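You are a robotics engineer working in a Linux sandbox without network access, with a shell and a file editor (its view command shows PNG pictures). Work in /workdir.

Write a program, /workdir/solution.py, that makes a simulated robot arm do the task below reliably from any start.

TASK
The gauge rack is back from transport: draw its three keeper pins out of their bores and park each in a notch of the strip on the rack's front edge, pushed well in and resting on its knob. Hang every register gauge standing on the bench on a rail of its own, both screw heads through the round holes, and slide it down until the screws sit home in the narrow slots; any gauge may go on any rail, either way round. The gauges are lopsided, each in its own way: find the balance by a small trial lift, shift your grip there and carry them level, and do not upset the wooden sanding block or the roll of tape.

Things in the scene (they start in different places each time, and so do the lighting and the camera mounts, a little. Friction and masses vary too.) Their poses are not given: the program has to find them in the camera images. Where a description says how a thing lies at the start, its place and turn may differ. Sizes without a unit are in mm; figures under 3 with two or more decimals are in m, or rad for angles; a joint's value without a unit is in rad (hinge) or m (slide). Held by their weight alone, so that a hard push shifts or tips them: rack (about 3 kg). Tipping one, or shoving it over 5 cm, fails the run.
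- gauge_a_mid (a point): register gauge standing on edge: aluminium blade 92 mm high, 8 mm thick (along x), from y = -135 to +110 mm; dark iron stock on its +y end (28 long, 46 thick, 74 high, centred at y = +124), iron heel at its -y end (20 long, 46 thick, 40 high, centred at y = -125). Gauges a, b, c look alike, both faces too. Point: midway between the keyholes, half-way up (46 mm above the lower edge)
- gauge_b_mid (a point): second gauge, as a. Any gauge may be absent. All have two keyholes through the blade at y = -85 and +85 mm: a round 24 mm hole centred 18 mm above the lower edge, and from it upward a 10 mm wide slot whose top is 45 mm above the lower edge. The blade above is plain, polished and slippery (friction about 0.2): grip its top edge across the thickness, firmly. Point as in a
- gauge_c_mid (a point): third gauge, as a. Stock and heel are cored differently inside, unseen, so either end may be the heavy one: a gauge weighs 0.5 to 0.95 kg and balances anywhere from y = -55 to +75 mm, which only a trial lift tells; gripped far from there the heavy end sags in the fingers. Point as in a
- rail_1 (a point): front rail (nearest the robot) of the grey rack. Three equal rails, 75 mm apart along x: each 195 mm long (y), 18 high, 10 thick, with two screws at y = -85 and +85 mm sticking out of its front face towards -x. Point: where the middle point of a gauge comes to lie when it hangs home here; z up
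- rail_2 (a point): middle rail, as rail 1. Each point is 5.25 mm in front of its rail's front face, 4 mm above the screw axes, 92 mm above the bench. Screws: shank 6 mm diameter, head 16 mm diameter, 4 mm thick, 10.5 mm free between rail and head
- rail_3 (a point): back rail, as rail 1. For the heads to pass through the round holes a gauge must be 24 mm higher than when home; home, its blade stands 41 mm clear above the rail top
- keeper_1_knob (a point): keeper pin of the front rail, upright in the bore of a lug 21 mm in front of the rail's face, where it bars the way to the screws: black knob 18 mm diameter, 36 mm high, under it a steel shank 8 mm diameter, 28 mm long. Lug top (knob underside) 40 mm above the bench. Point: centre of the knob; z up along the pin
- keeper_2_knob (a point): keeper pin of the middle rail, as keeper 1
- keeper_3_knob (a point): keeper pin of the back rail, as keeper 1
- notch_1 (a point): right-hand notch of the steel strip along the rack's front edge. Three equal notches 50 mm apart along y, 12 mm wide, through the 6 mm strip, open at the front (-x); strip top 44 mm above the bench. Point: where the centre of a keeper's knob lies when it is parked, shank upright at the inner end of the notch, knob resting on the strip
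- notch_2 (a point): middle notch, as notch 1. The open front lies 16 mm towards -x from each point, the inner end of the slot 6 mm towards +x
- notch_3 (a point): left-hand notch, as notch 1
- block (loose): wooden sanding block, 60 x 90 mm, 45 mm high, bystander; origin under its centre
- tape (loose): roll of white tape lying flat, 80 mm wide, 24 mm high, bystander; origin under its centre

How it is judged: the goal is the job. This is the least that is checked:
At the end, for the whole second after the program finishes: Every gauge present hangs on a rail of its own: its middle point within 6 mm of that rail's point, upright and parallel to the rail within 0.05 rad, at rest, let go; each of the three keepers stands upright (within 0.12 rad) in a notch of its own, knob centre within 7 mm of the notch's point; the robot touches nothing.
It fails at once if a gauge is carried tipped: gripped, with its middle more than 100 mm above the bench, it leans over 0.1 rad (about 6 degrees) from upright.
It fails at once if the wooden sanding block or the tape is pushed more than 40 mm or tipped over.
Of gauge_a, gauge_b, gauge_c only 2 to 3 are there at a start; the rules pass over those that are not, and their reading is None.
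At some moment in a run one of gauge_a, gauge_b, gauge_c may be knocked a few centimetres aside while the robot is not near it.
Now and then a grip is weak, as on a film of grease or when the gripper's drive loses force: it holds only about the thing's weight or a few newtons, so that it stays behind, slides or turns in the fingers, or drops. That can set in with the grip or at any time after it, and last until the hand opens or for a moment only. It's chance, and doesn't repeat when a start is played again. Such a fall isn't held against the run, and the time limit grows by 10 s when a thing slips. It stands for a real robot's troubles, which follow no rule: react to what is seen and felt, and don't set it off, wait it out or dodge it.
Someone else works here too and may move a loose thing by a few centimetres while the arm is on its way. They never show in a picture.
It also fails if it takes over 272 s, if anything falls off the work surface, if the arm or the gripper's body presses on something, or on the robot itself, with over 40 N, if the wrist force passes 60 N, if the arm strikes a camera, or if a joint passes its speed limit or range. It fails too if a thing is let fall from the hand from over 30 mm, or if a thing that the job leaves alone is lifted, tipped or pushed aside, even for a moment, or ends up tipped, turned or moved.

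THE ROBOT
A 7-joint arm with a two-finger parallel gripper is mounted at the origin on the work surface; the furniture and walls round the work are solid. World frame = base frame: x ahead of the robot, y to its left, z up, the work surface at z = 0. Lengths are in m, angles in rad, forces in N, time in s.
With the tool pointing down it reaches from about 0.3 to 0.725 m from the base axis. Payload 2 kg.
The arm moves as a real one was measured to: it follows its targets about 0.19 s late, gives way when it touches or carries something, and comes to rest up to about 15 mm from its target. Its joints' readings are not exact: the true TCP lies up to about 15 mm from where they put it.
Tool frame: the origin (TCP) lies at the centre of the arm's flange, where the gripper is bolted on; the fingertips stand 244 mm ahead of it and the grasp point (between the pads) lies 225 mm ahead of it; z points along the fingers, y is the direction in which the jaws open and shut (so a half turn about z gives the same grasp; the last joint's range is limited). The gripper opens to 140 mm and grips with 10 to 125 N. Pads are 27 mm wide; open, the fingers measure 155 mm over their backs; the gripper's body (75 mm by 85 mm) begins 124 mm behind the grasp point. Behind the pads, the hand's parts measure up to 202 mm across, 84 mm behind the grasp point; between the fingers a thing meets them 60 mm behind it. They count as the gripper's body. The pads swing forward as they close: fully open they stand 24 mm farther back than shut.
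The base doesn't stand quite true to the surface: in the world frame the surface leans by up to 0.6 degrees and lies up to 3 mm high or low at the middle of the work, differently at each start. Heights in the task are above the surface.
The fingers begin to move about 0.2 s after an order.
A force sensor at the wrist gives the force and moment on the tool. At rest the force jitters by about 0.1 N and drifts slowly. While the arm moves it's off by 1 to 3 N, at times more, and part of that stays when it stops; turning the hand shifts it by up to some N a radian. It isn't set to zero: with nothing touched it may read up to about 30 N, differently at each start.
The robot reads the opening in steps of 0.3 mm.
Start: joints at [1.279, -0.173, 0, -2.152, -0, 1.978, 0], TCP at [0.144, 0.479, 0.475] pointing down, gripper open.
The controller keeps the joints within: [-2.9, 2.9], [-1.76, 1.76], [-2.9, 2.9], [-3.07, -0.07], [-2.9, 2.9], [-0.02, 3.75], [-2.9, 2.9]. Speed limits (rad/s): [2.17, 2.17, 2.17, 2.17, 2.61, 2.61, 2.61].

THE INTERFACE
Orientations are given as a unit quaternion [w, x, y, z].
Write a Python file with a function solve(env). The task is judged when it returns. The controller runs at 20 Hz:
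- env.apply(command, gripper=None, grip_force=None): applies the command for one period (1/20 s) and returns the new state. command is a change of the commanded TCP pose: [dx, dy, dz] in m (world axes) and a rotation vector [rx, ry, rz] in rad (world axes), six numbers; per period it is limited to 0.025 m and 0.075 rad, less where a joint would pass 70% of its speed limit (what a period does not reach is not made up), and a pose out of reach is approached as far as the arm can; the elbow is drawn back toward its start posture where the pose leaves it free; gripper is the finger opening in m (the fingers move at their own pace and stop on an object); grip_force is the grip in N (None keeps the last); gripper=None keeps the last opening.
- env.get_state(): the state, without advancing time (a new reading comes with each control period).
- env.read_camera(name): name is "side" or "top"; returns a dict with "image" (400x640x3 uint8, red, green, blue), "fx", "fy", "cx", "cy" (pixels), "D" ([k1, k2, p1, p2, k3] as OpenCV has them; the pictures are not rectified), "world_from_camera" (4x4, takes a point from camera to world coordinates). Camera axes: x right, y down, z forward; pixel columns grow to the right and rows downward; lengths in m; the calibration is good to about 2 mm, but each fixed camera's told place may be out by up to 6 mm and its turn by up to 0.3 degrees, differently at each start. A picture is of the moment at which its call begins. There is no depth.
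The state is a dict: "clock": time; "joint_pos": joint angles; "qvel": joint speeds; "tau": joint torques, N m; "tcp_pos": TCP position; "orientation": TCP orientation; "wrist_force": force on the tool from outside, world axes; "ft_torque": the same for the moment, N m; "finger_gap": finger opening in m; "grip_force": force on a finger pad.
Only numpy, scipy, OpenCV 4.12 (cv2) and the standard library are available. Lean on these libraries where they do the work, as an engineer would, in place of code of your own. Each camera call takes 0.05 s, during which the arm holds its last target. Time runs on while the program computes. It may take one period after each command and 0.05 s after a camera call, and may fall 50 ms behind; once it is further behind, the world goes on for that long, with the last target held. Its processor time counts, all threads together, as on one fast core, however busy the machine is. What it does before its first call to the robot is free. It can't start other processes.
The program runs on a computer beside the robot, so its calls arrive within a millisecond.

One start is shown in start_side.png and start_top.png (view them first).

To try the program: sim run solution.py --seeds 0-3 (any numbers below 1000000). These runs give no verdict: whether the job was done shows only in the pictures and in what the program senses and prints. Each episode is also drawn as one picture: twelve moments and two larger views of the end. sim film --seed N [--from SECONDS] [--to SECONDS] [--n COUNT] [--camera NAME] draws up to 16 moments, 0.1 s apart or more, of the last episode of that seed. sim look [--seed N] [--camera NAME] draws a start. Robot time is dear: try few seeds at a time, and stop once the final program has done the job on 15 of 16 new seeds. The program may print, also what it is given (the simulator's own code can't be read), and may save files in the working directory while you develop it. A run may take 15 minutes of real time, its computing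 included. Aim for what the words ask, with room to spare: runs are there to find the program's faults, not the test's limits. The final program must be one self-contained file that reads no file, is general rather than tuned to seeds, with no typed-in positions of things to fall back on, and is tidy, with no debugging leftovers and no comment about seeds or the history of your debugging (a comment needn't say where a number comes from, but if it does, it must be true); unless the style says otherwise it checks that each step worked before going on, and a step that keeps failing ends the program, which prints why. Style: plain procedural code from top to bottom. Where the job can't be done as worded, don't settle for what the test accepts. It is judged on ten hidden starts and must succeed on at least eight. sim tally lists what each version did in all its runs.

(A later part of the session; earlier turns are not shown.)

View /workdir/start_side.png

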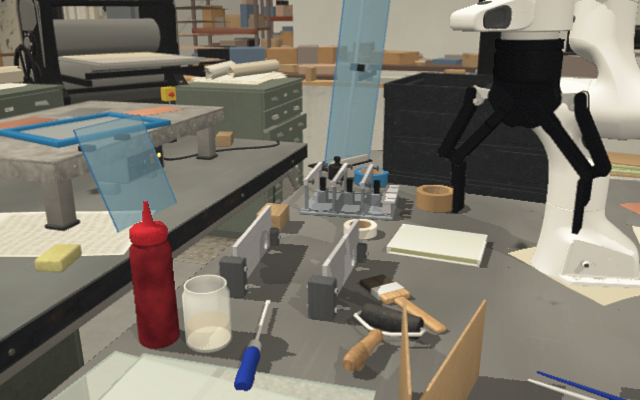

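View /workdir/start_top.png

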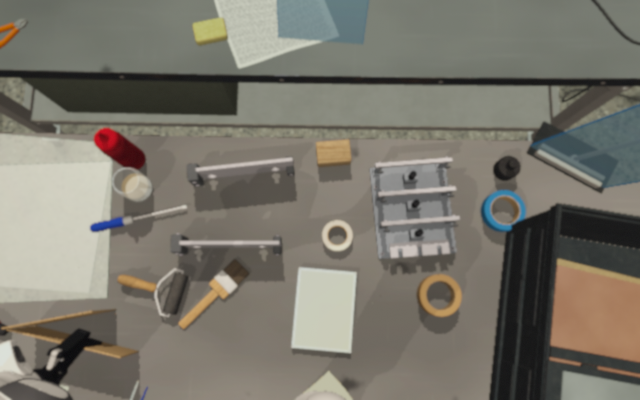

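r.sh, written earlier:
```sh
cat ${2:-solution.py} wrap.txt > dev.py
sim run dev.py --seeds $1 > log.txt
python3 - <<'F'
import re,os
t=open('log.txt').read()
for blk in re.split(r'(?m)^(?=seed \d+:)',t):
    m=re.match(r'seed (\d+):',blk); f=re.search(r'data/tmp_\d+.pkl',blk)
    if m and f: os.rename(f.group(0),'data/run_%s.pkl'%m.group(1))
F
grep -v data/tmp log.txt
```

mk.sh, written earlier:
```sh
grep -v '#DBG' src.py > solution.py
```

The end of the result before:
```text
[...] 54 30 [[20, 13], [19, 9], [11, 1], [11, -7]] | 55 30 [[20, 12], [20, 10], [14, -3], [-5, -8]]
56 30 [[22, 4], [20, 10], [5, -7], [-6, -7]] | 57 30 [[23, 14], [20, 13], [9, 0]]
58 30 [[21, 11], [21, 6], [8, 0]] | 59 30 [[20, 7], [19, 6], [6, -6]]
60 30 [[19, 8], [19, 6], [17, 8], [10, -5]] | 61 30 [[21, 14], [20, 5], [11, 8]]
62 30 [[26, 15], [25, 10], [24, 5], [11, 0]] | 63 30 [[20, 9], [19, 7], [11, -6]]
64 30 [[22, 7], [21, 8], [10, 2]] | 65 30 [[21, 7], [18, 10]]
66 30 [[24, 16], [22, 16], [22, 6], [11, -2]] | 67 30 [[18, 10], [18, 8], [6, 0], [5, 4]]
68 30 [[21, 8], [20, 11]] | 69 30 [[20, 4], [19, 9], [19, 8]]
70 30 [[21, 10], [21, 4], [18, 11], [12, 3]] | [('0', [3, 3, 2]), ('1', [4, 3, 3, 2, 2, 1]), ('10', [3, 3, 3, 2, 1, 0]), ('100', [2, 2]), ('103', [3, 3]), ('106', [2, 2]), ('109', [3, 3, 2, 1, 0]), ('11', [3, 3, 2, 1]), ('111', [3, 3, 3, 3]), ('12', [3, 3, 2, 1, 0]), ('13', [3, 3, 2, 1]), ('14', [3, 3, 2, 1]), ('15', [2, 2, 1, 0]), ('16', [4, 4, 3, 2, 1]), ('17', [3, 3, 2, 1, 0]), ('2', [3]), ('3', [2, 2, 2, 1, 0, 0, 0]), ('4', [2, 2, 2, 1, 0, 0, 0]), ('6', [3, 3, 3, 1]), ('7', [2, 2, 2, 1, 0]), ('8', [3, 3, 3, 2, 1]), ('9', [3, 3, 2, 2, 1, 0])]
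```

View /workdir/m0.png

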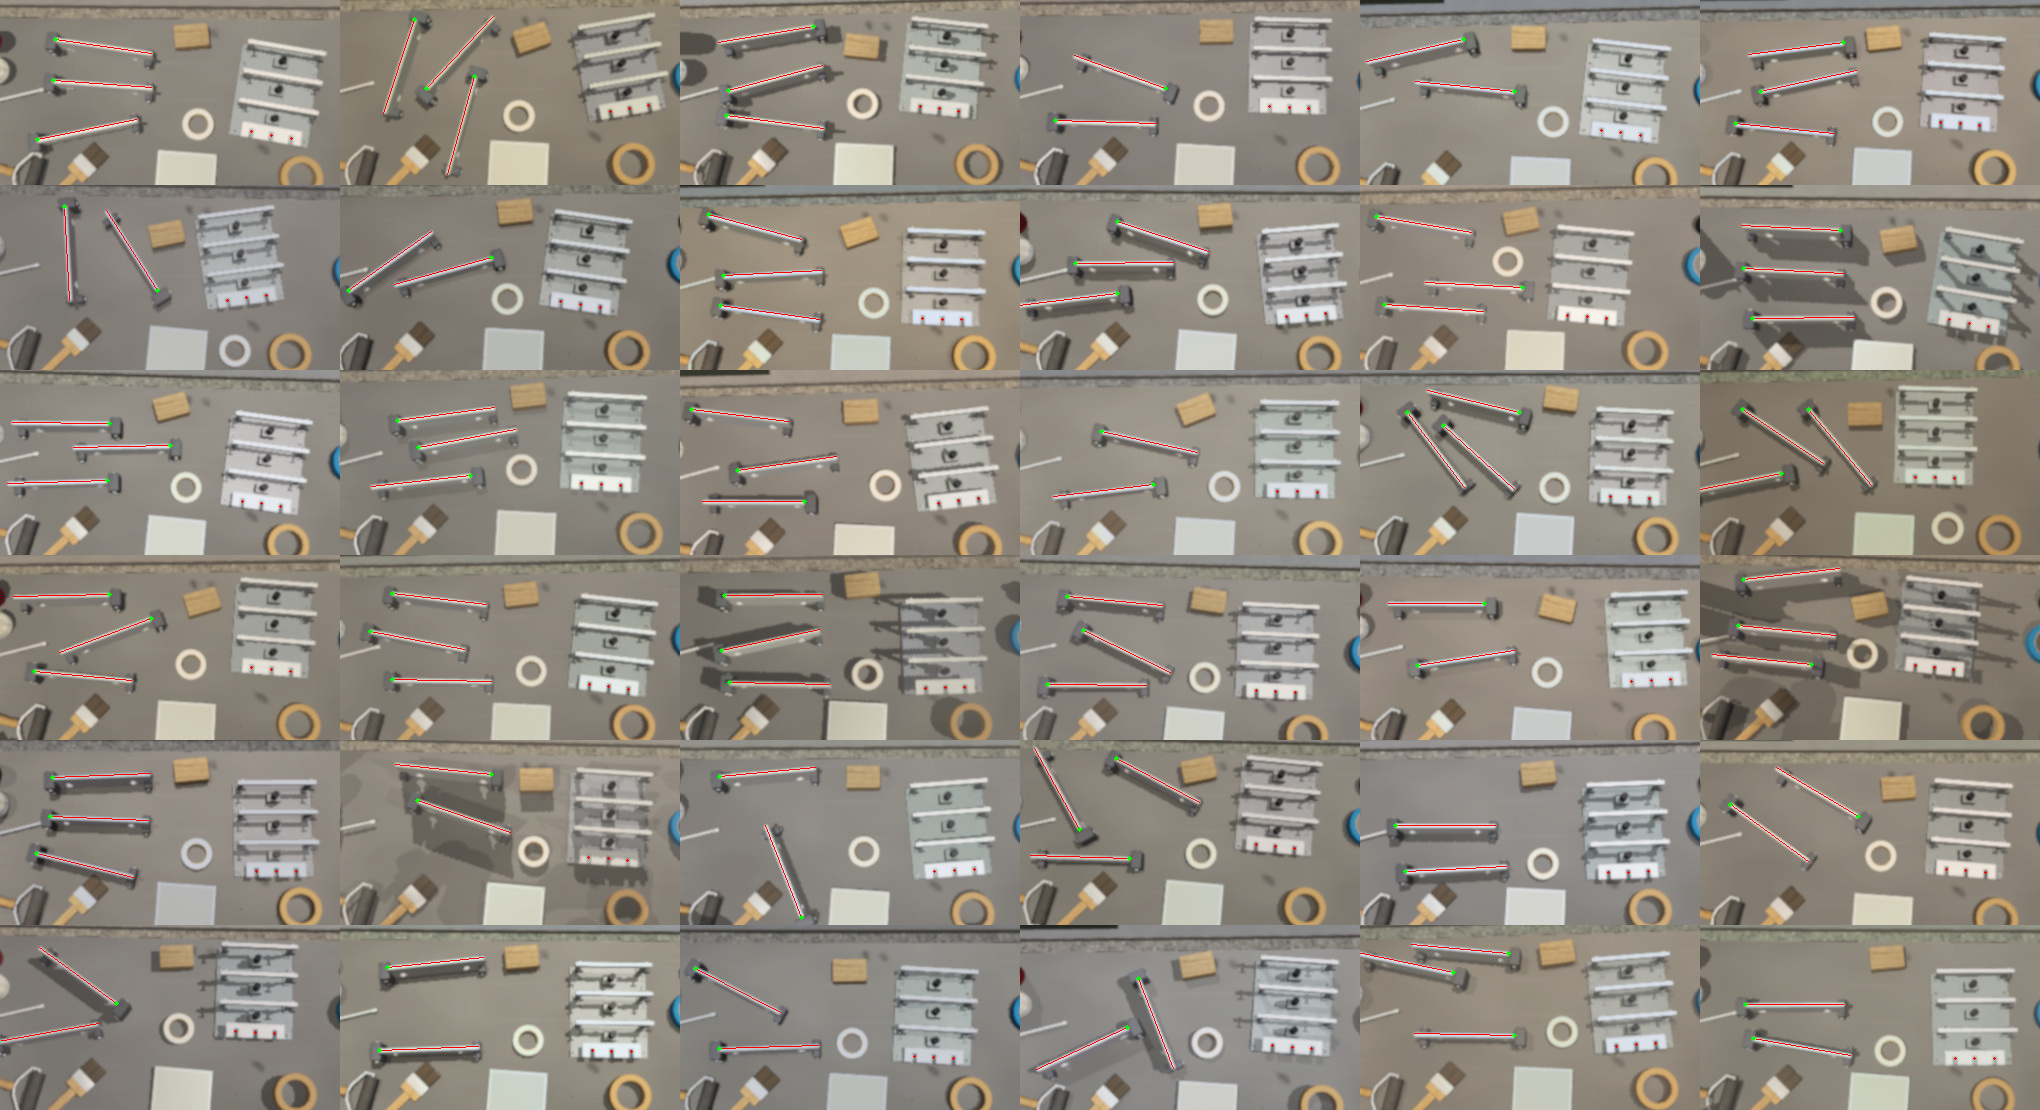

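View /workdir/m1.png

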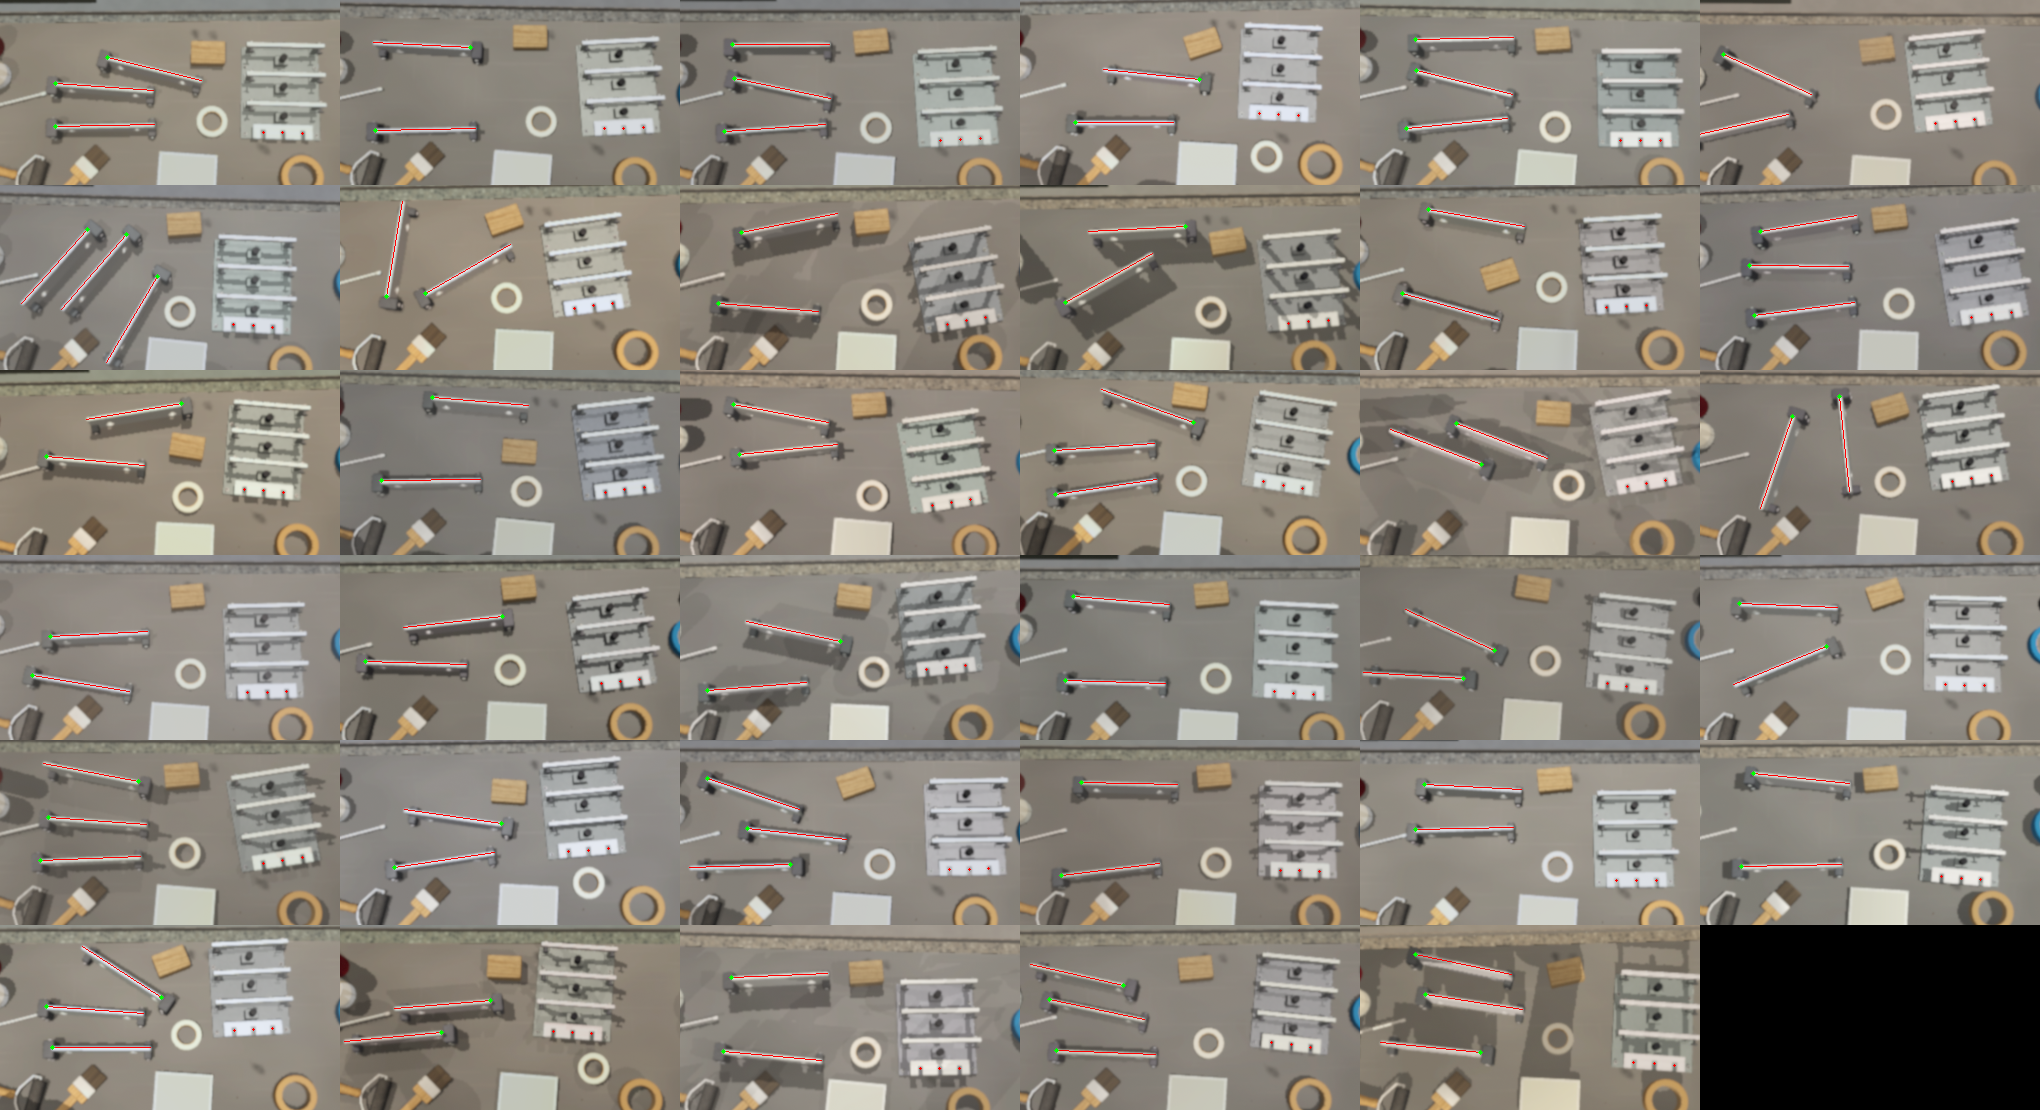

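```bash
cd /workdir && cat -n src.py
```

```bash
cd /workdir && cat vt.py inj.txt r.sh mk.sh wrap.txt ends.py; ls; sim tally | tail -30
```

```text
     1	"""Park the three keeper pins, then balance each register gauge and hang it on a rail.
     2	
     3	The top camera finds things to about a centimetre; the last millimetres come from touch.
     4	Lengths are in m. Positions of the hand are those of its grasp point, as the joints read it.
     5	"""
     6	from collections import deque
     7	from types import SimpleNamespace
     8	
     9	import cv2
    10	import numpy as np
    11	from scipy import ndimage
    12	from scipy.spatial.transform import Rotation
    13	
    14	DT = 0.05
    15	UP = np.array([0.0, 0.0, 1.0])
    16	
    17	# Arm: link table (a, d, twist in quarter turns), approximate stiffness, and joint friction in N m.
    18	LINKS = [(0, 0.333, 0), (0, 0, -1), (0, 0.316, 1), (0.0825, 0, 1),
    19	         (-0.0825, 0.384, -1), (0, 0, 1), (0.088, 0.107, 1)]
    20	JOINT_STIFFNESS = np.diag([40.0, 30, 50, 25, 35, 25, 10])
    21	TOOL_STIFFNESS = np.diag([400.0, 400, 400, 15, 15, 15])
    22	JOINT_FRICTION = np.array([0.8, 1.05, 0.8, 0.8, 0.9, 0.9, 0.4])
    23	# Turn of the hand (rad; about the outward and the leftward axis) that offsets the joints' usual misreading.
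    24	PLUMB = np.array([-0.013, -0.016, 0.0])
    25	
    26	# Hand.
    27	GRASP = 0.225          # flange to grasp point
    28	TIP = 0.019            # grasp point to fingertips
    29	PAD_HALF = 0.0135      # half the width of a pad
    30	FINGER = 0.0075        # thickness of a fingertip
    31	LEVER = 0.33           # wrist moment per newton of side force on the fingertips
    32	
    33	# Rack frame: origin under the centre of the middle rail, x to the back, y along the rails.
    34	RAIL_FACES = (-0.080, -0.005, 0.070)
    35	RAIL_TOP = 0.097
    36	HEAD_EDGE = 0.093      # y of the outer edge of a screw head
    37	KEEPER_AHEAD = 0.021   # keeper axis in front of its rail's face
    38	LUG_TOP = 0.040
    39	STRIP_TOP = 0.044
    40	STRIP_END = 0.075
    41	NOTCH_X = -0.142
    42	NOTCH_YS = (0.0, 0.05, -0.05)
    43	OVER_RAILS = RAIL_TOP + TIP + 0.015
    44	
    45	# Gauge frame: origin midway between the keyholes, y towards the stock.
    46	BLADE_TOP = 0.092
    47	BLADE_CENTRE = -0.0125
    48	STOCK_FACE = 0.110
    49	GRIP_DEPTH = 0.029     # fingertips below the blade's top edge
    50	HOLE_DROP = 0.027      # from standing on the rail to round holes level with the screws
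    51	SLOT_DROP = 0.024      # from there to home
    52	HOLD = BLADE_TOP - GRIP_DEPTH + TIP  # grasp point above the lower edge of a held gauge
    53	SHIFT_OPENING = 0.024  # finger opening while the grip is shifted along the blade
    54	
    55	
    56	# ---------------------------------------------------------------- geometry and seeing
    57	
    58	def axes(yaw):
    59	    """Horizontal x and y axes of a frame turned by yaw."""
    60	    return np.array([np.cos(yaw), np.sin(yaw), 0.0]), np.array([-np.sin(yaw), np.cos(yaw), 0.0])
    61	
    62	
    63	def link_frames(joints):
    64	    """World poses of the arm's links; the last is the flange."""
    65	    frame, frames = np.eye(4), []
    66	    for (a, d, twist), angle in zip(LINKS, joints):
    67	        ca, sa, c, s = 1 - abs(twist), twist, np.cos(angle), np.sin(angle)
    68	        frame = frame @ np.array([[c, -s, 0, a], [s * ca, c * ca, -sa, -d * sa],
    69	                                  [s * sa, c * sa, ca, d * ca], [0, 0, 0, 1]])
    70	        frames.append(frame)
    71	    return np.array(frames)
    72	
    73	
    74	def project(cam, points):
    75	    """Pixel positions of world points."""
    76	    pose = cam["world_from_camera"]
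    77	    local = (points - pose[:3, 3]) @ pose[:3, :3]
    78	    x, y = local[..., 0] / local[..., 2], local[..., 1] / local[..., 2]
    79	    k1, k2, p1, p2, k3 = cam["D"]
    80	    r2 = x * x + y * y
    81	    radial = 1 + r2 * (k1 + r2 * (k2 + r2 * k3))
    82	    u = x * radial + 2 * p1 * x * y + p2 * (r2 + 2 * x * x)
    83	    v = y * radial + p1 * (r2 + 2 * y * y) + 2 * p2 * x * y
    84	    return np.stack([cam["fx"] * u + cam["cx"], cam["fy"] * v + cam["cy"]], -1).astype(np.float32)
    85	
    86	
    87	def take_picture(env):
    88	    """The top camera's picture and calibration, with the arm's joints at that moment."""
    89	    joints = env.get_state()["joint_pos"]
    90	    cam = dict(env.read_camera("top"), joints=joints)
    91	    cam["colour"] = cam["image"].astype(np.float32)
    92	    cam["white"] = cam["colour"].min(axis=2)
    93	    return cam
    94	
    95	
    96	def behind_arm(cam, point):
    97	    """Whether the line of sight to a point passes through or right beside the arm."""
    98	    origins = link_frames(cam["joints"])[:, :3, 3]
    99	    spine = np.linspace(origins[:-1], origins[1:], 8).reshape(-1, 3)
   100	    eye = cam["world_from_camera"][:3, 3]
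   101	    sight = (point - eye) / np.linalg.norm(point - eye)
   102	    return np.linalg.norm(np.cross(spine - eye, sight), axis=1).min() < 0.145
   103	
   104	
   105	def plan_view(cam, origin, yaw, xs, ys, layer="white"):
   106	    """The picture resampled on a horizontal grid through origin; rows are xs, columns ys."""
   107	    ex, ey = axes(yaw)
   108	    pixels = project(cam, origin + xs[:, None, None] * ex + ys[None, :, None] * ey)
   109	    return cv2.remap(cam[layer], pixels, None, cv2.INTER_CUBIC, borderMode=cv2.BORDER_REPLICATE)
   110	
   111	
   112	def peak(values, i):
   113	    """Place of the maximum at index i, between samples."""
   114	    if not 0 < i < len(values) - 1:
   115	        return float(i)
   116	    bend = values[i - 1] - 2 * values[i] + values[i + 1]
   117	    return i + (np.clip(0.5 * (values[i - 1] - values[i + 1]) / bend, -1, 1) if bend < 0 else 0.0)
   118	
   119	
   120	def face_width(cam, points, yaw, depth):
   121	    """How wide the side face of a bar this deep shows in plan; positive if the camera is on its -x side."""
   122	    away = points - cam["world_from_camera"][:3, 3]
   123	    return away @ axes(yaw)[0] * depth / (depth - away[..., 2])
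   124	
   125	
   126	def find_bars(cam, height, length, depth, yaws, pitch=0.0):
   127	    """Bright tops of bars within reach, best first, as (score, centre, yaw).
   128	
   129	    The side face that the camera sees may be as bright as the top. With a pitch, only bars with
   130	    an equal neighbour that far off on either side count.
   131	    """
   132	    step, half = 0.003, 180
   133	    origin = np.array([0.52, 0.0, height])
   134	    grid = np.arange(-half, half + 1) * step
   135	    view = plan_view(cam, origin, 0.0, grid, grid)
   136	    shift, found = round(pitch / step), []
   137	    for yaw in yaws:
   138	        turned = cv2.warpAffine(view, cv2.getRotationMatrix2D((half, half), -np.degrees(yaw), 1), view.shape)
   139	        ex, ey = axes(yaw)
   140	        face = face_width(cam, origin + grid[:, None] * ex, yaw, depth) / step
   141	        flank = np.where(face > 0, 3, -3)
   142	        far, near, past_face = (turned.take(np.arange(len(grid)) + rows, 0, mode="clip")
   143	                                for rows in (flank, -flank, -flank - face.round().astype(int)))
   144	        ridge = np.clip(turned - np.maximum(far, np.minimum(near, past_face)), -10, 30)
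   145	        score = cv2.blur(ridge, (int(length / step) | 1, 1))
   146	        score = np.minimum(score, np.minimum(np.roll(score, shift, 0), np.roll(score, -shift, 0)))
   147	        spots = cv2.connectedComponentsWithStats((score > 19).astype(np.uint8))[3][1:]
   148	        for j, i in spots.round().astype(int):
   149	            centre = origin + grid[i] * ex + grid[j] * ey
   150	            if centre[0] > 0.25 and np.hypot(*centre[:2]) < 0.78:
   151	                found.append((score[i, j], centre, yaw))
   152	    return sorted(found, key=lambda bar: -bar[0])
   153	
   154	
   155	def fit_bar(cam, centre, yaw, length, width, depth):
   156	    """Refine a bar's centre and yaw on its ends and on the long edges that no wide side face blurs."""
   157	    step = 0.0005
   158	    across = np.arange(-0.025, 0.025, step)
   159	    inner = np.arange(0.015 - length / 2, length / 2 - 0.015, 0.002)
   160	    along = np.arange(-length / 2 - 0.04, length / 2 + 0.04, step)
   161	    k, n = round(width / 2 / step), round(length / step)
   162	    face = face_width(cam, centre, yaw, depth)
   163	    for reach in (0.009, 0.004):
   164	        slope = np.gradient(ndimage.gaussian_filter(plan_view(cam, centre, yaw, across, inner), (2, 1.5)), axis=0)
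   165	        edges = np.roll(slope, k, 0) * (face < 0.005) - np.roll(slope, -k, 0) * (face > -0.005)
   166	        edges[np.abs(across) > reach] = -1e3
   167	        middle = [across[0] + step * peak(column, column.argmax()) for column in edges.T]
   168	        points_mm = np.c_[inner, middle].astype(np.float32) * 1000
   169	        dy, dx, y0, x0 = cv2.fitLine(points_mm, cv2.DIST_WELSCH, 1.0, 0.001, 0.0001).ravel().tolist()
   170	        centre = centre + axes(yaw)[0] * (x0 - dx / dy * y0) / 1000
   171	        yaw -= np.arctan(dx / dy)
   172	        profile = plan_view(cam, centre, yaw, np.array([-0.002, 0, 0.002]), along).mean(0)
   173	        rise = ndimage.gaussian_filter1d(profile, 2, order=1)
   174	        i = 8 + np.argmax((rise[:-n] - rise[n:])[8:-8])
   175	        low = along[0] + step * peak(rise, i - 8 + rise[i - 8:i + 9].argmax())
   176	        high = along[0] + step * peak(-rise, i + n - 8 + rise[i + n - 8:i + n + 9].argmin())
   177	        centre = centre + axes(yaw)[1] * (low + high) / 2
   178	    return centre, yaw
   179	
   180	
   181	def find_rack(cam):
   182	    """The rack's frame, from the tops of its three rails."""
   183	    bars = find_bars(cam, RAIL_TOP, 0.195, 0.018, np.arange(-0.8, 0.8, 0.03), pitch=0.075)
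   184	    if not bars:
   185	        raise RuntimeError("the rack is not to be seen")
   186	    _, centre, yaw = bars[0]
   187	    for _ in range(2):
   188	        rails = [fit_bar(cam, centre + axes(yaw)[0] * x, yaw, 0.195, 0.010, 0.018) for x in (-0.075, 0, 0.075)]
   189	        centre, yaw = np.mean([r[0] for r in rails], 0), np.mean([r[1] for r in rails])
   190	    return SimpleNamespace(seen=centre - RAIL_TOP * UP, yaw=yaw, offset=np.zeros(3))
   191	
   192	
   193	def outline_strength(cam, middle, yaw, y0, y1, height):
   194	    """How sharply the picture changes across the outline of the top of a stock or heel."""
   195	    xs, ys = np.arange(-0.030, 0.0305, 0.001), np.arange(y0 - 0.007, y1 + 0.0075, 0.001)
   196	    view = plan_view(cam, middle + height * UP, yaw, xs, ys, "colour")
   197	    beside_blade = (np.abs(xs) > 0.009) & (np.abs(xs) < 0.021)
   198	    strength = 0.0
   199	    for profile in (view[:, 10:-10].mean(1), view[beside_blade].mean(0)):
   200	        change = np.linalg.norm(np.gradient(profile, axis=0), axis=1)
   201	        strength += np.sqrt(change[5:10].max()) + np.sqrt(change[-10:-5].max())
   202	    return strength
   203	
   204	
   205	def gauge_likeness(cam, middle, yaw):
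   206	    """Evidence for a stock and a heel at this pose; lit iron is about half as bright as the blade."""
   207	    blade = plan_view(cam, middle + BLADE_TOP * UP, yaw, np.zeros(1), np.linspace(-0.1, 0.1, 20))
   208	    stock = plan_view(cam, middle + 0.074 * UP, yaw, np.linspace(-0.018, 0.018, 10), np.linspace(0.116, 0.133, 5))
   209	    return (outline_strength(cam, middle, yaw, 0.110, 0.138, 0.074)
   210	            + outline_strength(cam, middle, yaw, -0.135, -0.115, 0.040)
   211	            - 30 * abs(stock.mean() / blade.mean() - 0.53))
   212	
   213	
   214	def find_gauges(cam, rack):
   215	    """The gauges standing on the bench, as (middle on the bench, yaw)."""
   216	    tried, gauges = [], []
   217	    for score, centre, yaw in find_bars(cam, BLADE_TOP, 0.245, BLADE_TOP, np.arange(-np.pi / 2, np.pi / 2, 0.04)):
   218	        repeat = any(abs((centre - c) @ axes(a)[0]) < 0.025 and np.linalg.norm(centre - c) < 0.13 for c, a in tried)
   219	        if score < 24 or repeat or np.hypot(*(centre - rack.seen)[:2]) < 0.14 or behind_arm(cam, centre):
   220	            continue
   221	        tried.append((centre, yaw))
   222	        centre, yaw = fit_bar(cam, centre, yaw, 0.245, 0.008, BLADE_TOP)
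   223	        poses = [(centre - BLADE_TOP * UP - axes(a)[1] * BLADE_CENTRE, a) for a in (yaw, yaw + np.pi)]
   224	        likeness = [gauge_likeness(cam, *pose) for pose in poses]
   225	        if max(likeness) > 15:
   226	            gauges.append(poses[int(np.argmax(likeness))])
   227	    return gauges
   228	
   229	
   230	def blade_share(cam, middle, yaw, top, y0=-0.128, y1=0.103):
   231	    """The share of a blade's top edge, between y0 and y1, that shows at this pose."""
   232	    far = np.copysign(0.008, face_width(cam, middle + top * UP, yaw, BLADE_TOP))
   233	    edge, beyond = plan_view(cam, middle + top * UP, yaw, np.array([0, far]), np.linspace(y0, y1, 47))
   234	    return np.mean(edge > 1.2 * beyond + 5)
   235	
   236	
   237	# ---------------------------------------------------------------- moving and feeling
   238	
   239	def jacobian(joints):
   240	    """Jacobian of the flange in world axes."""
   241	    frames = link_frames(joints)
   242	    origins, spins = frames[:, :3, 3], frames[:, :3, 2]
   243	    return np.vstack([np.cross(spins, origins[-1] - origins).T, spins.T])
   244	
   245	
   246	def sense(arm, state):
   247	    arm.state = state
   248	    arm.turn = Rotation.from_quat(state["orientation"], scalar_first=True)
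   249	    arm.pos = state["tcp_pos"] + arm.turn.apply(GRASP * UP)
   250	    arm.gap = state["finger_gap"]
   251	    arm.weak = arm.weak or (arm.holding and state["grip_force"] < 0.55 * arm.squeeze)
   252	    arm.wrenches.append(np.r_[state["wrist_force"], state["ft_torque"]])
   253	
   254	
   255	def start_arm(env):
   256	    arm = SimpleNamespace(env=env, wrenches=deque(maxlen=20), load=0.0, opening=None, squeeze=None,
   257	                          holding=False, weak=False, drift=np.zeros(7), bias=np.zeros(7), joint_error=np.zeros(7))
   258	    sense(arm, env.get_state())
   259	    arm.sent_pos, arm.sent_turn = arm.state["tcp_pos"].copy(), arm.turn
   260	    heading = arm.turn.apply([1, 0, 0])
   261	    arm.goal, arm.yaw = arm.pos.copy(), np.arctan2(heading[1], heading[0])
   262	    arm.start = arm.goal, arm.yaw
   263	    arm.path = deque([np.r_[arm.goal, arm.yaw]] * 6, maxlen=6)
   264	    return arm
   265	
   266	
   267	def pointing_down(point, yaw):
   268	    """The orientation to ask for so that the hand, at this point, points straight down."""
   269	    bearing = Rotation.from_euler("z", np.arctan2(point[1], point[0]))
   270	    return Rotation.from_rotvec(bearing.apply(PLUMB)) * Rotation.from_euler("xz", [np.pi, yaw])
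   271	
   272	
   273	def step(arm, pushes=()):
   274	    """One period of steering the downward hand to arm.goal and arm.yaw.
   275	
   276	    The arm is soft and its joints stick, so the command leads the goal by what it takes to
< truncated lines 277-711 >
...rm.weak:
   712	            shift = np.cross(felt[3:], UP) @ along / weight
   713	            print(f"trial lift: {weight:.1f} N, balance {shift * 1000:+.0f} mm from the grip")
   714	            print("   across", gauge.grip_y, np.cross(felt[3:], UP) @ axes(gauge.yaw)[0] / weight * axes(gauge.yaw)[0])  #DBG
   715	            if abs(shift) < 0.005:
   716	                arm.load = weight
   717	                return True
   718	        else:
   719	            print("trial lift: the grip is weak")
   720	        shift_grip(arm, gauge, np.clip(gauge.grip_y + shift, -0.1, 0.09), ground[2])
   721	    return False
   722	
   723	
   724	def carry_gauge(arm, rack, gauge, face, past_gauges):
   725	    """Carry the gauge level to just above its rail, coming in line with any that hang already."""
   726	    gauge.side = np.sign(np.cos(gauge.yaw + gauge.hang_yaw - gauge.pick_yaw - rack.yaw))
   727	    y, z = gauge.side * gauge.grip_y, RAIL_TOP + HOLD + 0.022
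   728	    legs = [(np.r_[arm.goal[:2], on_rack(rack, 0, 0, z)[2]], arm.yaw)]
   729	    if past_gauges:
   730	        legs.append((on_rack(rack, face - 0.01, y + 0.31, z), gauge.hang_yaw))
   731	    legs.append((on_rack(rack, face + 0.005, y, z), gauge.hang_yaw))
   732	    for point, yaw in legs:
   733	        if not move(arm, point, yaw, watch_grip=True) or arm.gap < 0.002:
   734	            return False
   735	        gauge.route.append((point, yaw))
   736	    return True
   737	
   738	
   739	def lower_before_rail(arm, rack, x, y, level):
   740	    """Lower the gauge in front of the screws, moving aside if stock or heel lands on a head.
   741	
   742	    Returns the wrist reading with the gauge hanging free, or None.
   743	    """
   744	    ex = axes(rack.yaw)[0]
   745	    for _ in range(5):
   746	        if not move(arm, on_rack(rack, x, y, level + HOLE_DROP + 0.005), speed=0.1, watch_grip=True):
   747	            return None
   748	        rest = settle(arm, 0.0015)
   749	        bottom = on_rack(rack, x, y, level)[2]
   750	        for _ in range(32):
   751	            arm.goal = np.r_[arm.goal[:2], max(arm.goal[2] - 0.03 * DT, bottom)]
   752	            step(arm)
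   753	            felt = wrench(arm, 2) - rest
   754	            if felt[2] > 3.5 or abs(felt[3:] @ ex) > 0.35:
   755	                break
   756	        else:
   757	            return rest
   758	        print("landed", felt, in_rack(rack, arm.pos))  #DBG
   759	        stay(arm)
   760	        rise(arm, bottom + HOLE_DROP + 0.005)
   761	        y += 0.016 * np.sign(felt[3:] @ ex)
   762	    return None
   763	
   764	
   765	def level_on_rail(arm, rack):
   766	    """Let the gauge settle flat on the rail's top between loose fingers, and lift it with a fresh grip."""
   767	    weight = arm.load
   768	    for _ in range(3):
   769	        release(arm, 0.012)
   770	        hold(arm, 6)
   771	        move(arm, np.r_[arm.goal[:2], on_rack(rack, 0, 0, RAIL_TOP + HOLD)[2]], speed=0.05)
   772	        rest = settle(arm)
   773	        if not grip(arm, 125.0, 0.008):
   774	            break
   775	        standing = arm.pos
   776	        move(arm, arm.goal + 0.006 * UP, speed=0.03, load=weight, watch_grip=True)
   777	        if (rest - settle(arm, 0.002))[2] > 0.6 * weight and not arm.weak:
   778	            return standing
   779	        move(arm, standing, speed=0.03, load=0.0)
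   780	    raise RuntimeError("a gauge could not be gripped afresh on top of its rail")
   781	
   782	
   783	def find_hole_level(arm, rack, gauge, face, afresh):
   784	    """Stand the gauge on its rail to learn at what height its holes meet the screws; True if it did."""
   785	    y = np.clip(gauge.side * gauge.grip_y, -0.06, 0.06)
   786	    clearance = 0.03 if afresh else 0.012
   787	    travel(arm, on_rack(rack, face + 0.005, y, RAIL_TOP + HOLD + clearance), gauge.hang_yaw, speed=0.1)
   788	    top = touch(arm, settle(arm, 0.0015), -UP, clearance + 0.014, speed=0.012)
   789	    if top is None:
   790	        return False
   791	    print("rail top", in_rack(rack, top)[2] - RAIL_TOP - HOLD)  #DBG
   792	    if afresh or arm.weak or in_rack(rack, top)[2] > RAIL_TOP + HOLD + 0.01:
   793	        top = level_on_rail(arm, rack)
   794	    else:
   795	        travel(arm, top + 0.005 * UP)
   796	    gauge.level = in_rack(rack, top)[2] - HOLE_DROP
   797	    return True
   798	
   799	
   800	def press_flat(arm, rack, gauge, face, rest):
   801	    """Press the blade towards the rail, turning with it; True if it lies flat there, both heads through."""
   802	    ex = axes(rack.yaw)[0]
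   803	    flat = 0
   804	    for i in range(50):
   805	        felt = wrench(arm, 2) - rest
   806	        flat = flat + 1 if abs(felt[5]) < 0.06 and felt[:3] @ ex < -2.0 else 0
   807	        if (flat >= 4 and i >= 12) or abs(arm.yaw - gauge.hang_yaw) > 0.03:
   808	            break
   809	        arm.yaw += np.clip(0.1 * felt[5], -0.03, 0.03) * DT
   810	        comply(arm, rest, [(ex, 4.0)])
   811	    print("in", i, flat, felt[5], in_rack(rack, arm.pos) - [face, 0, gauge.level], arm.yaw - gauge.hang_yaw)  #DBG
   812	    return flat >= 4 and in_rack(rack, arm.pos)[0] > face - 0.008
   813	
   814	
   815	def thread_gauge(arm, rack, gauge, face):
   816	    """Find the screws by touch and press the round holes over their heads.
   817	
   818	    Returns the wrist reading with the gauge hanging free, or None.
   819	    """
   820	    ex, ey = axes(rack.yaw)
   821	    # At this distance the stock clears the rail but reaches past the screw heads.
   822	    rest = lower_before_rail(arm, rack, face - 0.028, gauge.side * gauge.grip_y, gauge.level)
   823	    if rest is None:
   824	        return None
   825	    edge = touch(arm, rest, -gauge.side * ey, 0.045, speed=0.012)
   826	    if edge is None or arm.weak:
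   827	        return None
   828	    y = in_rack(rack, edge)[1] + gauge.side * (STOCK_FACE - HEAD_EDGE)
   829	    print("y corr", gauge.side * y - gauge.grip_y)  #DBG
   830	    # The second try allows for the heel having been taken for the stock.
   831	    for aside, higher in ((0, 0), (-0.003, -0.002)):
   832	        ready = on_rack(rack, face - 0.024, y + gauge.side * aside, gauge.level + higher)
   833	        if not move(arm, ready, gauge.hang_yaw, speed=0.05, watch_grip=True):
   834	            return None
   835	        rest = settle(arm, 0.0008)
   836	        if touch(arm, rest, ex, 0.03) is None:
   837	            return None
   838	        if press_flat(arm, rack, gauge, face, rest):
   839	            return rest
   840	    return None
   841	
   842	
   843	def slide_down(arm, rack, gauge, rest):
   844	    """Slide the threaded gauge down until something bears it; returns how far it went."""
   845	    ex, ey = axes(rack.yaw)
   846	    for _ in range(90):
   847	        arm.goal = arm.goal - 0.015 * DT * UP
   848	        comply(arm, rest, [(ex, 2.0), (ey, 0.0)])
   849	        drop = gauge.level - in_rack(rack, arm.pos)[2]
   850	        bearing = arm.load if drop > SLOT_DROP - 0.006 else 4.0
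   851	        if (wrench(arm, 2) - rest)[2] > bearing or drop > SLOT_DROP + 0.006:
   852	            break
   853	    stay(arm)
   854	    print("home", drop, arm.weak)  #DBG
   855	    return drop
   856	
   857	
   858	def feel_blade_top(arm, rack, face, y):
   859	    """How far above home the top edge of a let-go gauge lies on this rail; None if there is none."""
   860	    home = RAIL_TOP + BLADE_TOP - HOLE_DROP - SLOT_DROP + TIP
   861	    rise(arm, on_rack(rack, 0, 0, home + 0.032)[2])
   862	    arm.opening = 0.0
   863	    travel(arm, on_rack(rack, face - 0.004, y, home + 0.032))
   864	    top = touch(arm, settle(arm), -UP, 0.04)
   865	    travel(arm, arm.goal + 0.008 * UP)
   866	    print("blade top", None if top is None else in_rack(rack, top)[2] - home)  #DBG
   867	    return None if top is None else in_rack(rack, top)[2] - home
   868	
   869	
   870	def confirm_home(arm, rack, gauge, face):
   871	    """Let go of a gauge on its screws, feel how high it hangs, and slide it again if need be."""
   872	    weight, y = arm.load, in_rack(rack, arm.pos)[1]
   873	    for _ in range(3):
   874	        release(arm, 0.04)
   875	        excess = feel_blade_top(arm, rack, face, y)
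   876	        if excess is None:
   877	            raise RuntimeError("a gauge came off its screws")
   878	        if excess < 0.005:
   879	            return
   880	        print("the gauge is not home; gripping again")
   881	        gauge.level = RAIL_TOP + HOLD - HOLE_DROP
   882	        release(arm, 0.04)
   883	        move(arm, on_rack(rack, face - 0.004, y, gauge.level - SLOT_DROP + excess), speed=0.06, limit=6.0)
   884	        rest = settle(arm) - np.r_[weight * UP, 0, 0, 0]
   885	        if grip(arm, 125.0, 0.008):
   886	            move(arm, arm.goal + 0.003 * UP, speed=0.02, load=weight)
   887	            slide_down(arm, rack, gauge, rest)
   888	    raise RuntimeError("a gauge does not slide home")
   889	
   890	
   891	def seat_gauge(arm, rack, gauge, face, rest):
   892	    """Slide the threaded gauge home and let go; False, with the gauge still in hand, if it jams."""
   893	    drop = slide_down(arm, rack, gauge, rest)
   894	    if abs(drop - SLOT_DROP - 0.001) < 0.004 and not arm.weak:
   895	        release(arm, 0.04)
   896	        return True
   897	    if drop < SLOT_DROP - 0.006 and not arm.weak:
   898	        rise(arm, on_rack(rack, 0, 0, gauge.level)[2], speed=0.03)
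   899	        if abs((settle(arm) - rest)[2]) < 2.5:
   900	            return False
   901	    confirm_home(arm, rack, gauge, face)
   902	    return True
   903	
   904	
   905	def mount_gauge(arm, rack, gauge, face):
   906	    """From above its rail, get the gauge home on the screws; False, clear of the rail, if that fails."""
   907	    for attempt in range(3):
   908	        if find_hole_level(arm, rack, gauge, face, attempt > 0):
   909	            rest = thread_gauge(arm, rack, gauge, face)
   910	            if rest is not None and seat_gauge(arm, rack, gauge, face, rest):
   911	                return True
   912	            x = in_rack(rack, arm.goal)[0]
   913	            if not move(arm, arm.goal + (face - 0.028 - x) * axes(rack.yaw)[0], speed=0.04, limit=10.0):
   914	                confirm_home(arm, rack, gauge, face)  # held fast: it has slipped down on its screws
   915	                return True
   916	        rise(arm, on_rack(rack, 0, 0, RAIL_TOP + HOLD + 0.03)[2], speed=0.1)
   917	        if arm.gap < 0.002:  # lost; it may have dropped home on its screws
   918	            release(arm, SHIFT_OPENING)
   919	            excess = feel_blade_top(arm, rack, face, 0.0)
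   920	            return excess is not None and abs(excess) < 0.005
   921	        print("the gauge would not go on")
   922	    return False
   923	
   924	
   925	def take_back(arm, gauge):
   926	    """Return the gauge, if it is still in hand, to where it stood, the way it came."""
   927	    extra = 0.012 * UP  # it may hang lower in the fingers by now
   928	    for point, yaw in gauge.route[::-1]:
   929	        if arm.gap > 0.002:
   930	            travel(arm, point + extra, yaw)
   931	    if arm.gap > 0.002:
   932	        ground = grip_point(gauge)[2]
   933	        rise(arm, min(ground + 0.032, arm.goal[2]), speed=0.15)
   934	        touch(arm, settle(arm, 0.003), -UP, arm.goal[2] - ground + 0.008, speed=0.025)
   935	    release(arm, SHIFT_OPENING)
   936	
   937	
   938	def hang_gauge(arm, rack, poses, face, past_gauges):
   939	    """Hang one of the standing gauges on the rail with this face."""
   940	    for _ in range(4):
   941	        gauge = approach_gauge(arm, rack, poses)
   942	        if not (straddle_blade(arm, gauge) and balance_gauge(arm, gauge)):
   943	            print("no good grip on the gauge; looking again")
   944	            release(arm, max(arm.opening, SHIFT_OPENING))
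   945	        elif carry_gauge(arm, rack, gauge, face, past_gauges) and mount_gauge(arm, rack, gauge, face):
   946	            return
   947	        else:
   948	            print("the gauge slipped or would not go on; starting afresh")
   949	            take_back(arm, gauge)
   950	        poses = look_for_gauges(arm, rack, len(poses))
   951	    raise RuntimeError("a gauge could not be hung")
   952	
   953	
   954	# ---------------------------------------------------------------- the job
   955	
   956	def check_result(arm, rack, faces):
   957	    """Take the arm away from the rack and see that the gauges hang and the keepers are parked."""
   958	    travel(arm, on_rack(rack, -0.12, 0.4, 0.25), speed=0.4)
   959	    hold(arm, 6)
   960	    cam = take_picture(arm.env)
   961	    top = RAIL_TOP + BLADE_TOP - HOLE_DROP - SLOT_DROP
   962	    for face in faces:  # the heel end of a blade shows beyond the end of its rail
   963	        middle = rack.seen + (face - 0.005) * axes(rack.yaw)[0]
   964	        if max(blade_share(cam, middle, rack.yaw + turn, top, -0.130, -0.110) for turn in (0, np.pi)) < 0.5:
   965	            raise RuntimeError("a gauge does not show on its rail")
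   966	    patch = np.array([-0.003, 0, 0.003])
   967	    for y in NOTCH_YS:
   968	        knob = plan_view(cam, rack.seen + 0.07 * UP, rack.yaw, NOTCH_X + patch, y + patch)
   969	        strip = plan_view(cam, rack.seen + STRIP_TOP * UP, rack.yaw, NOTCH_X + patch, y + 0.018 + patch)
   970	        print("knob", knob.mean() / strip.mean())  #DBG
   971	        if knob.mean() > 0.68 * strip.mean():
   972	            raise RuntimeError("a keeper does not show in its notch")
   973	
   974	
   975	def do_job(env):
   976	    arm = start_arm(env)
   977	    cam = take_picture(env)
   978	    rack = find_rack(cam)
   979	    count = max(len(find_gauges(cam, rack)), 2)
   980	    feel_rack(arm, rack)
   981	    for face, y in zip(RAIL_FACES, NOTCH_YS):
   982	        park_keeper(arm, rack, face, y)
   983	        print("keeper parked")
   984	    poses = look_for_gauges(arm, rack, count)
   985	    # Back to front, so that no hanging gauge is in the way of the next.
   986	    order = RAIL_FACES[::-1] if len(poses) > 2 else (RAIL_FACES[1], RAIL_FACES[0], RAIL_FACES[2])
   987	    filled = []
   988	    for face in order:
   989	        if poses:
   990	            hang_gauge(arm, rack, poses, face, bool(filled))
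   991	            print("gauge hung")
   992	            filled.append(face)
   993	            poses = look_for_gauges(arm, rack, len(poses) - 1)
   994	    if poses:
   995	        raise RuntimeError("a gauge still stands on the bench and no rail is free")
   996	    check_result(arm, rack, filled)
   997	    print(f"done: three keepers parked, {len(filled)} gauges hung")
   998	
   999	
  1000	def solve(env):
  1001	    cv2.setNumThreads(1)
  1002	    try:
  1003	        do_job(env)
  1004	    except RuntimeError as problem:
  1005	        print("stopped:", problem)
```

```text
import pickle,cv2,numpy as np,glob
import solution as S
from types import SimpleNamespace as N
from multiprocessing import Pool
cv2.setNumThreads(1)
mk=lambda c,s:S.take_picture(N(read_camera=lambda n:c,get_state=lambda:s))
gl=S.gauge_likeness
def job(k):
    if k==70: p=pickle.load(open('data/run_111.pkl','rb'))[1][0]; cam=mk(p[2],p[1])
    else: d=pickle.load(open(f'data/start_{k}.pkl','rb')); cam=mk(d['top'],d['s'])
    L=[]
    def w(*a): L.append(gl(*a)); return L[-1]
    S.gauge_likeness=w; rack=S.find_rack(cam); G=S.find_gauges(cam,rack); im=cam['image'].copy()
    for m,a in G:
        p=S.project(cam,m+.092*S.UP+np.outer([-.135,.11],S.axes(a)[1])).round().astype(int); cv2.line(im,tuple(p[0]),tuple(p[1]),(255,0,0)); cv2.circle(im,tuple(p[1]),2,(0,255,0),-1)
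    for y in S.NOTCH_YS: cv2.circle(im,tuple(S.project(cam,rack.seen+.044*S.UP+np.array([S.NOTCH_X,y])@np.array(S.axes(rack.yaw))).round().astype(int)),1,(255,0,0),-1)
    sc=S.find_bars(cam,.097,.195,.018,np.arange(-.8,.8,.03),.075)[0][0]
    return im[115:300,140:480],sorted(np.sort(np.reshape(L,(-1,2)))[:,::-1].round().astype(int).tolist())[::-1],round(float(sc))
R=Pool(4).map(job,range(71))
for k,r in enumerate(R): print(k,r[2],r[1],end=' | ' if k%2==0 else '\n')
I=[r[0] for r in R]+[R[0][0]*0]
for b in range(2): cv2.imwrite(f'm{b}.png',np.vstack([np.hstack(I[b*36+i:b*36+i+6]) for i in range(0,36,6)])[...,::-1])
def job2(f):
    log,pics=pickle.load(open(f,'rb')); rack=S.find_rack(mk(pics[0][2],pics[0][1])); o=[]
    for n,s,c in pics:
        if n=='top' and (s['tcp_pos'][1]<-.2 or s['tcp_pos'][0]<.2): o.append(len(S.find_gauges(mk(c,s),rack)))
    return f[9:-4],o
print(Pool(4).map(job2,sorted(glob.glob('data/run_*.pkl'))))

_s0=solve
def solve(env):
    g=globals(); st=dict(weak=False,at=None); n={}
    def apply(c,o=None,f=None):
        if o and o>0.01: st['weak']=False
        if st['at'] and env.get_state()['clock']>st['at']: st['weak']=True; st['at']=None; print('INJECT weak')
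        if st['weak'] and st['drop']>0: st['drop']-=1; o=0.0095 if f>100 else 0.02
        r=env.apply(c,o,f)
        return dict(r,grip_force=min(r['grip_force'],10.)) if st['weak'] else r
    def hook(name,fn):
        o=g[name]
        def w(*a):
            n[name]=n.get(name,0)+1; fn(n[name],*a); return o(*a)
        g[name]=w
    def later(t,drop=0): st['drop']=drop; st['at']=env.get_state()['clock']+t
    def shift(gauge,d): gauge.grip_y+=d; gauge.middle=gauge.middle-d*axes(gauge.yaw)[1]
    if MODE==1:
        hook('lower_into_notch',lambda k,*a: k==2 and later(1.5))
        hook('carry_gauge',lambda k,arm,rack,gauge,*a: shift(gauge,{1:.03,3:-.035}.get(k,0)))
        hook('slide_down',lambda k,*a: k==2 and later(0))
    if MODE==2:
        def f(k,*a): g['HEAD_EDGE']=0.082 if k==1 else 0.093
        hook('thread_gauge',f)
        hook('carry_gauge',lambda k,*a: k==3 and later(1.8,8))
        hook('lower_into_notch',lambda k,*a: k==2 and later(1.5))
    if MODE==3:
        hook('carry_gauge',lambda k,*a: k==1 and later(2.5) or k==3 and later(.5,8))
        hook('slide_down',lambda k,*a: k==1 and later(0,8))
        hook('draw_keeper',lambda k,*a: k==1 and later(.5,8))
    if MODE==4:
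        def ob(k,arm,gauge,y,gr):
            if k==1: gauge.obstacles=np.vstack([gauge.obstacles,[[0.012,y]]])
            if k==2: gauge.obstacles=np.vstack([gauge.obstacles,[[0.012,(y+gauge.grip_y)/2-np.sign(y-gauge.grip_y)*.01]]])
        hook('shift_grip',ob)
        sd,fb=g['slide_down'],g['feel_blade_top']; c=[0,0]
        def sd2(*a): c[0]+=1; return sd(*a) and c[0]>1
        def fb2(*a): c[1]+=1; return fb(*a)+(.006 if c[1]==1 else 0)
        g['slide_down'],g['feel_blade_top']=sd2,fb2
    _s0(SimpleNamespace(apply=apply,get_state=env.get_state,read_camera=env.read_camera))
cat ${2:-solution.py} wrap.txt > dev.py
sim run dev.py --seeds $1 > log.txt
python3 - <<'F'
import re,os
t=open('log.txt').read()
for blk in re.split(r'(?m)^(?=seed \d+:)',t):
    m=re.match(r'seed (\d+):',blk); f=re.search(r'data/tmp_\d+.pkl',blk)
    if m and f: os.rename(f.group(0),'data/run_%s.pkl'%m.group(1))
F
grep -v data/tmp log.txt
grep -v '#DBG' src.py > solution.py

_solve = solve
def solve(env):
    import pickle, time, builtins, traceback
    log=[]; pics=[]; arms=[]; g=globals(); sa=g['start_arm']
    def start(e):
        a=sa(e); arms.append(a); return a
    g['start_arm']=start
    def pr(*a): builtins.print('%.1f'%env.get_state()['clock'],*a)
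    g['print']=pr; np.set_printoptions(precision=4,suppress=True)
    def apply(c,gr=None,f=None):
        s=env.apply(c,gr,f); a=arms[0]
        log.append(dict(s,pos=a.pos,due=(a.path[0]+a.path[1])/2,bias=a.bias.copy(),load=a.load,cmd=c)); return s
    def rc(n):
        c=env.read_camera(n); pics.append((n,env.get_state(),c)); return c
    try: _solve(SimpleNamespace(apply=apply,get_state=env.get_state,read_camera=rc))
    except Exception: traceback.print_exc()
    rc('top'); rc('side')
    f='data/tmp_%d.pkl'%(time.time()*1e6); pickle.dump((log,pics),open(f,'wb')); builtins.print(f)
import cv2,sys,numpy as np
ims=[]
for f in sys.argv[1:]:
    im=cv2.imread(f); H=im.shape[0]; t=im[H-450:]
    a=cv2.resize(t[130:330,290:530],None,fx=1.8,fy=1.8); b=cv2.resize(t[140:290,820:1040],(528,360)); ims.append(np.hstack([a,b]))
cv2.imwrite('m0.png',np.vstack([np.hstack(ims[i:i+2]) for i in range(0,len(ims),2)]))
__pycache__
data
dev.py
ends.py
exp1.py
f111.png
id2.py
ident.py
inj.txt
kin.py
log.txt
logp.txt
m0.png
m1.png
m2.png
mk.sh
pics
pl.py
plot.py
probe.py
r.sh
solution.py
src.py
start_side.png
start_top.png
sur.py
t.py
v1.txt
v2.txt
vd.py
vis.py
vt.py
wrap.txt
versions 1-6: 82 runs
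version 7, dev.py: 1 runs, on seeds 2; peak wrist force 3 N, highest fall 0 mm
version 8, dev.py: 1 runs, on seeds 2; peak wrist force 2 N, highest fall 0 mm
version 9, dev.py: 8 runs, on seeds 7-14; peak wrist force 19 N, highest fall 1 mm
version 10, dev.py: 5 runs, on seeds 9,12,15-17; peak wrist force 21 N, highest fall 0 mm
version 11, dev.py: 1 runs, on seeds 10; peak wrist force 16 N, highest fall 0 mm
version 12, dev.py: 1 runs, on seeds 3; peak wrist force 8 N, highest fall 0 mm
version 13, dev.py: 1 runs, on seeds 3; peak wrist force 18 N, highest fall 70 mm
version 14, dev.py: 1 runs, on seeds 4; peak wrist force 18 N, highest fall 62 mm
version 15, dev.py: 1 runs, on seeds 7; peak wrist force 17 N, highest fall 0 mm
version 16, solution.py: 16 runs, on seeds 100-115; peak wrist force 20 N, highest fall 0 mm
version 17, dev.py: 3 runs, on seeds 100,103,106; peak wrist force 9 N, highest fall 0 mm
version 18, dev.py: 2 runs, on seeds 109,111; peak wrist force 17 N, highest fall 0 mm
The program as it stands hasn't run.
```

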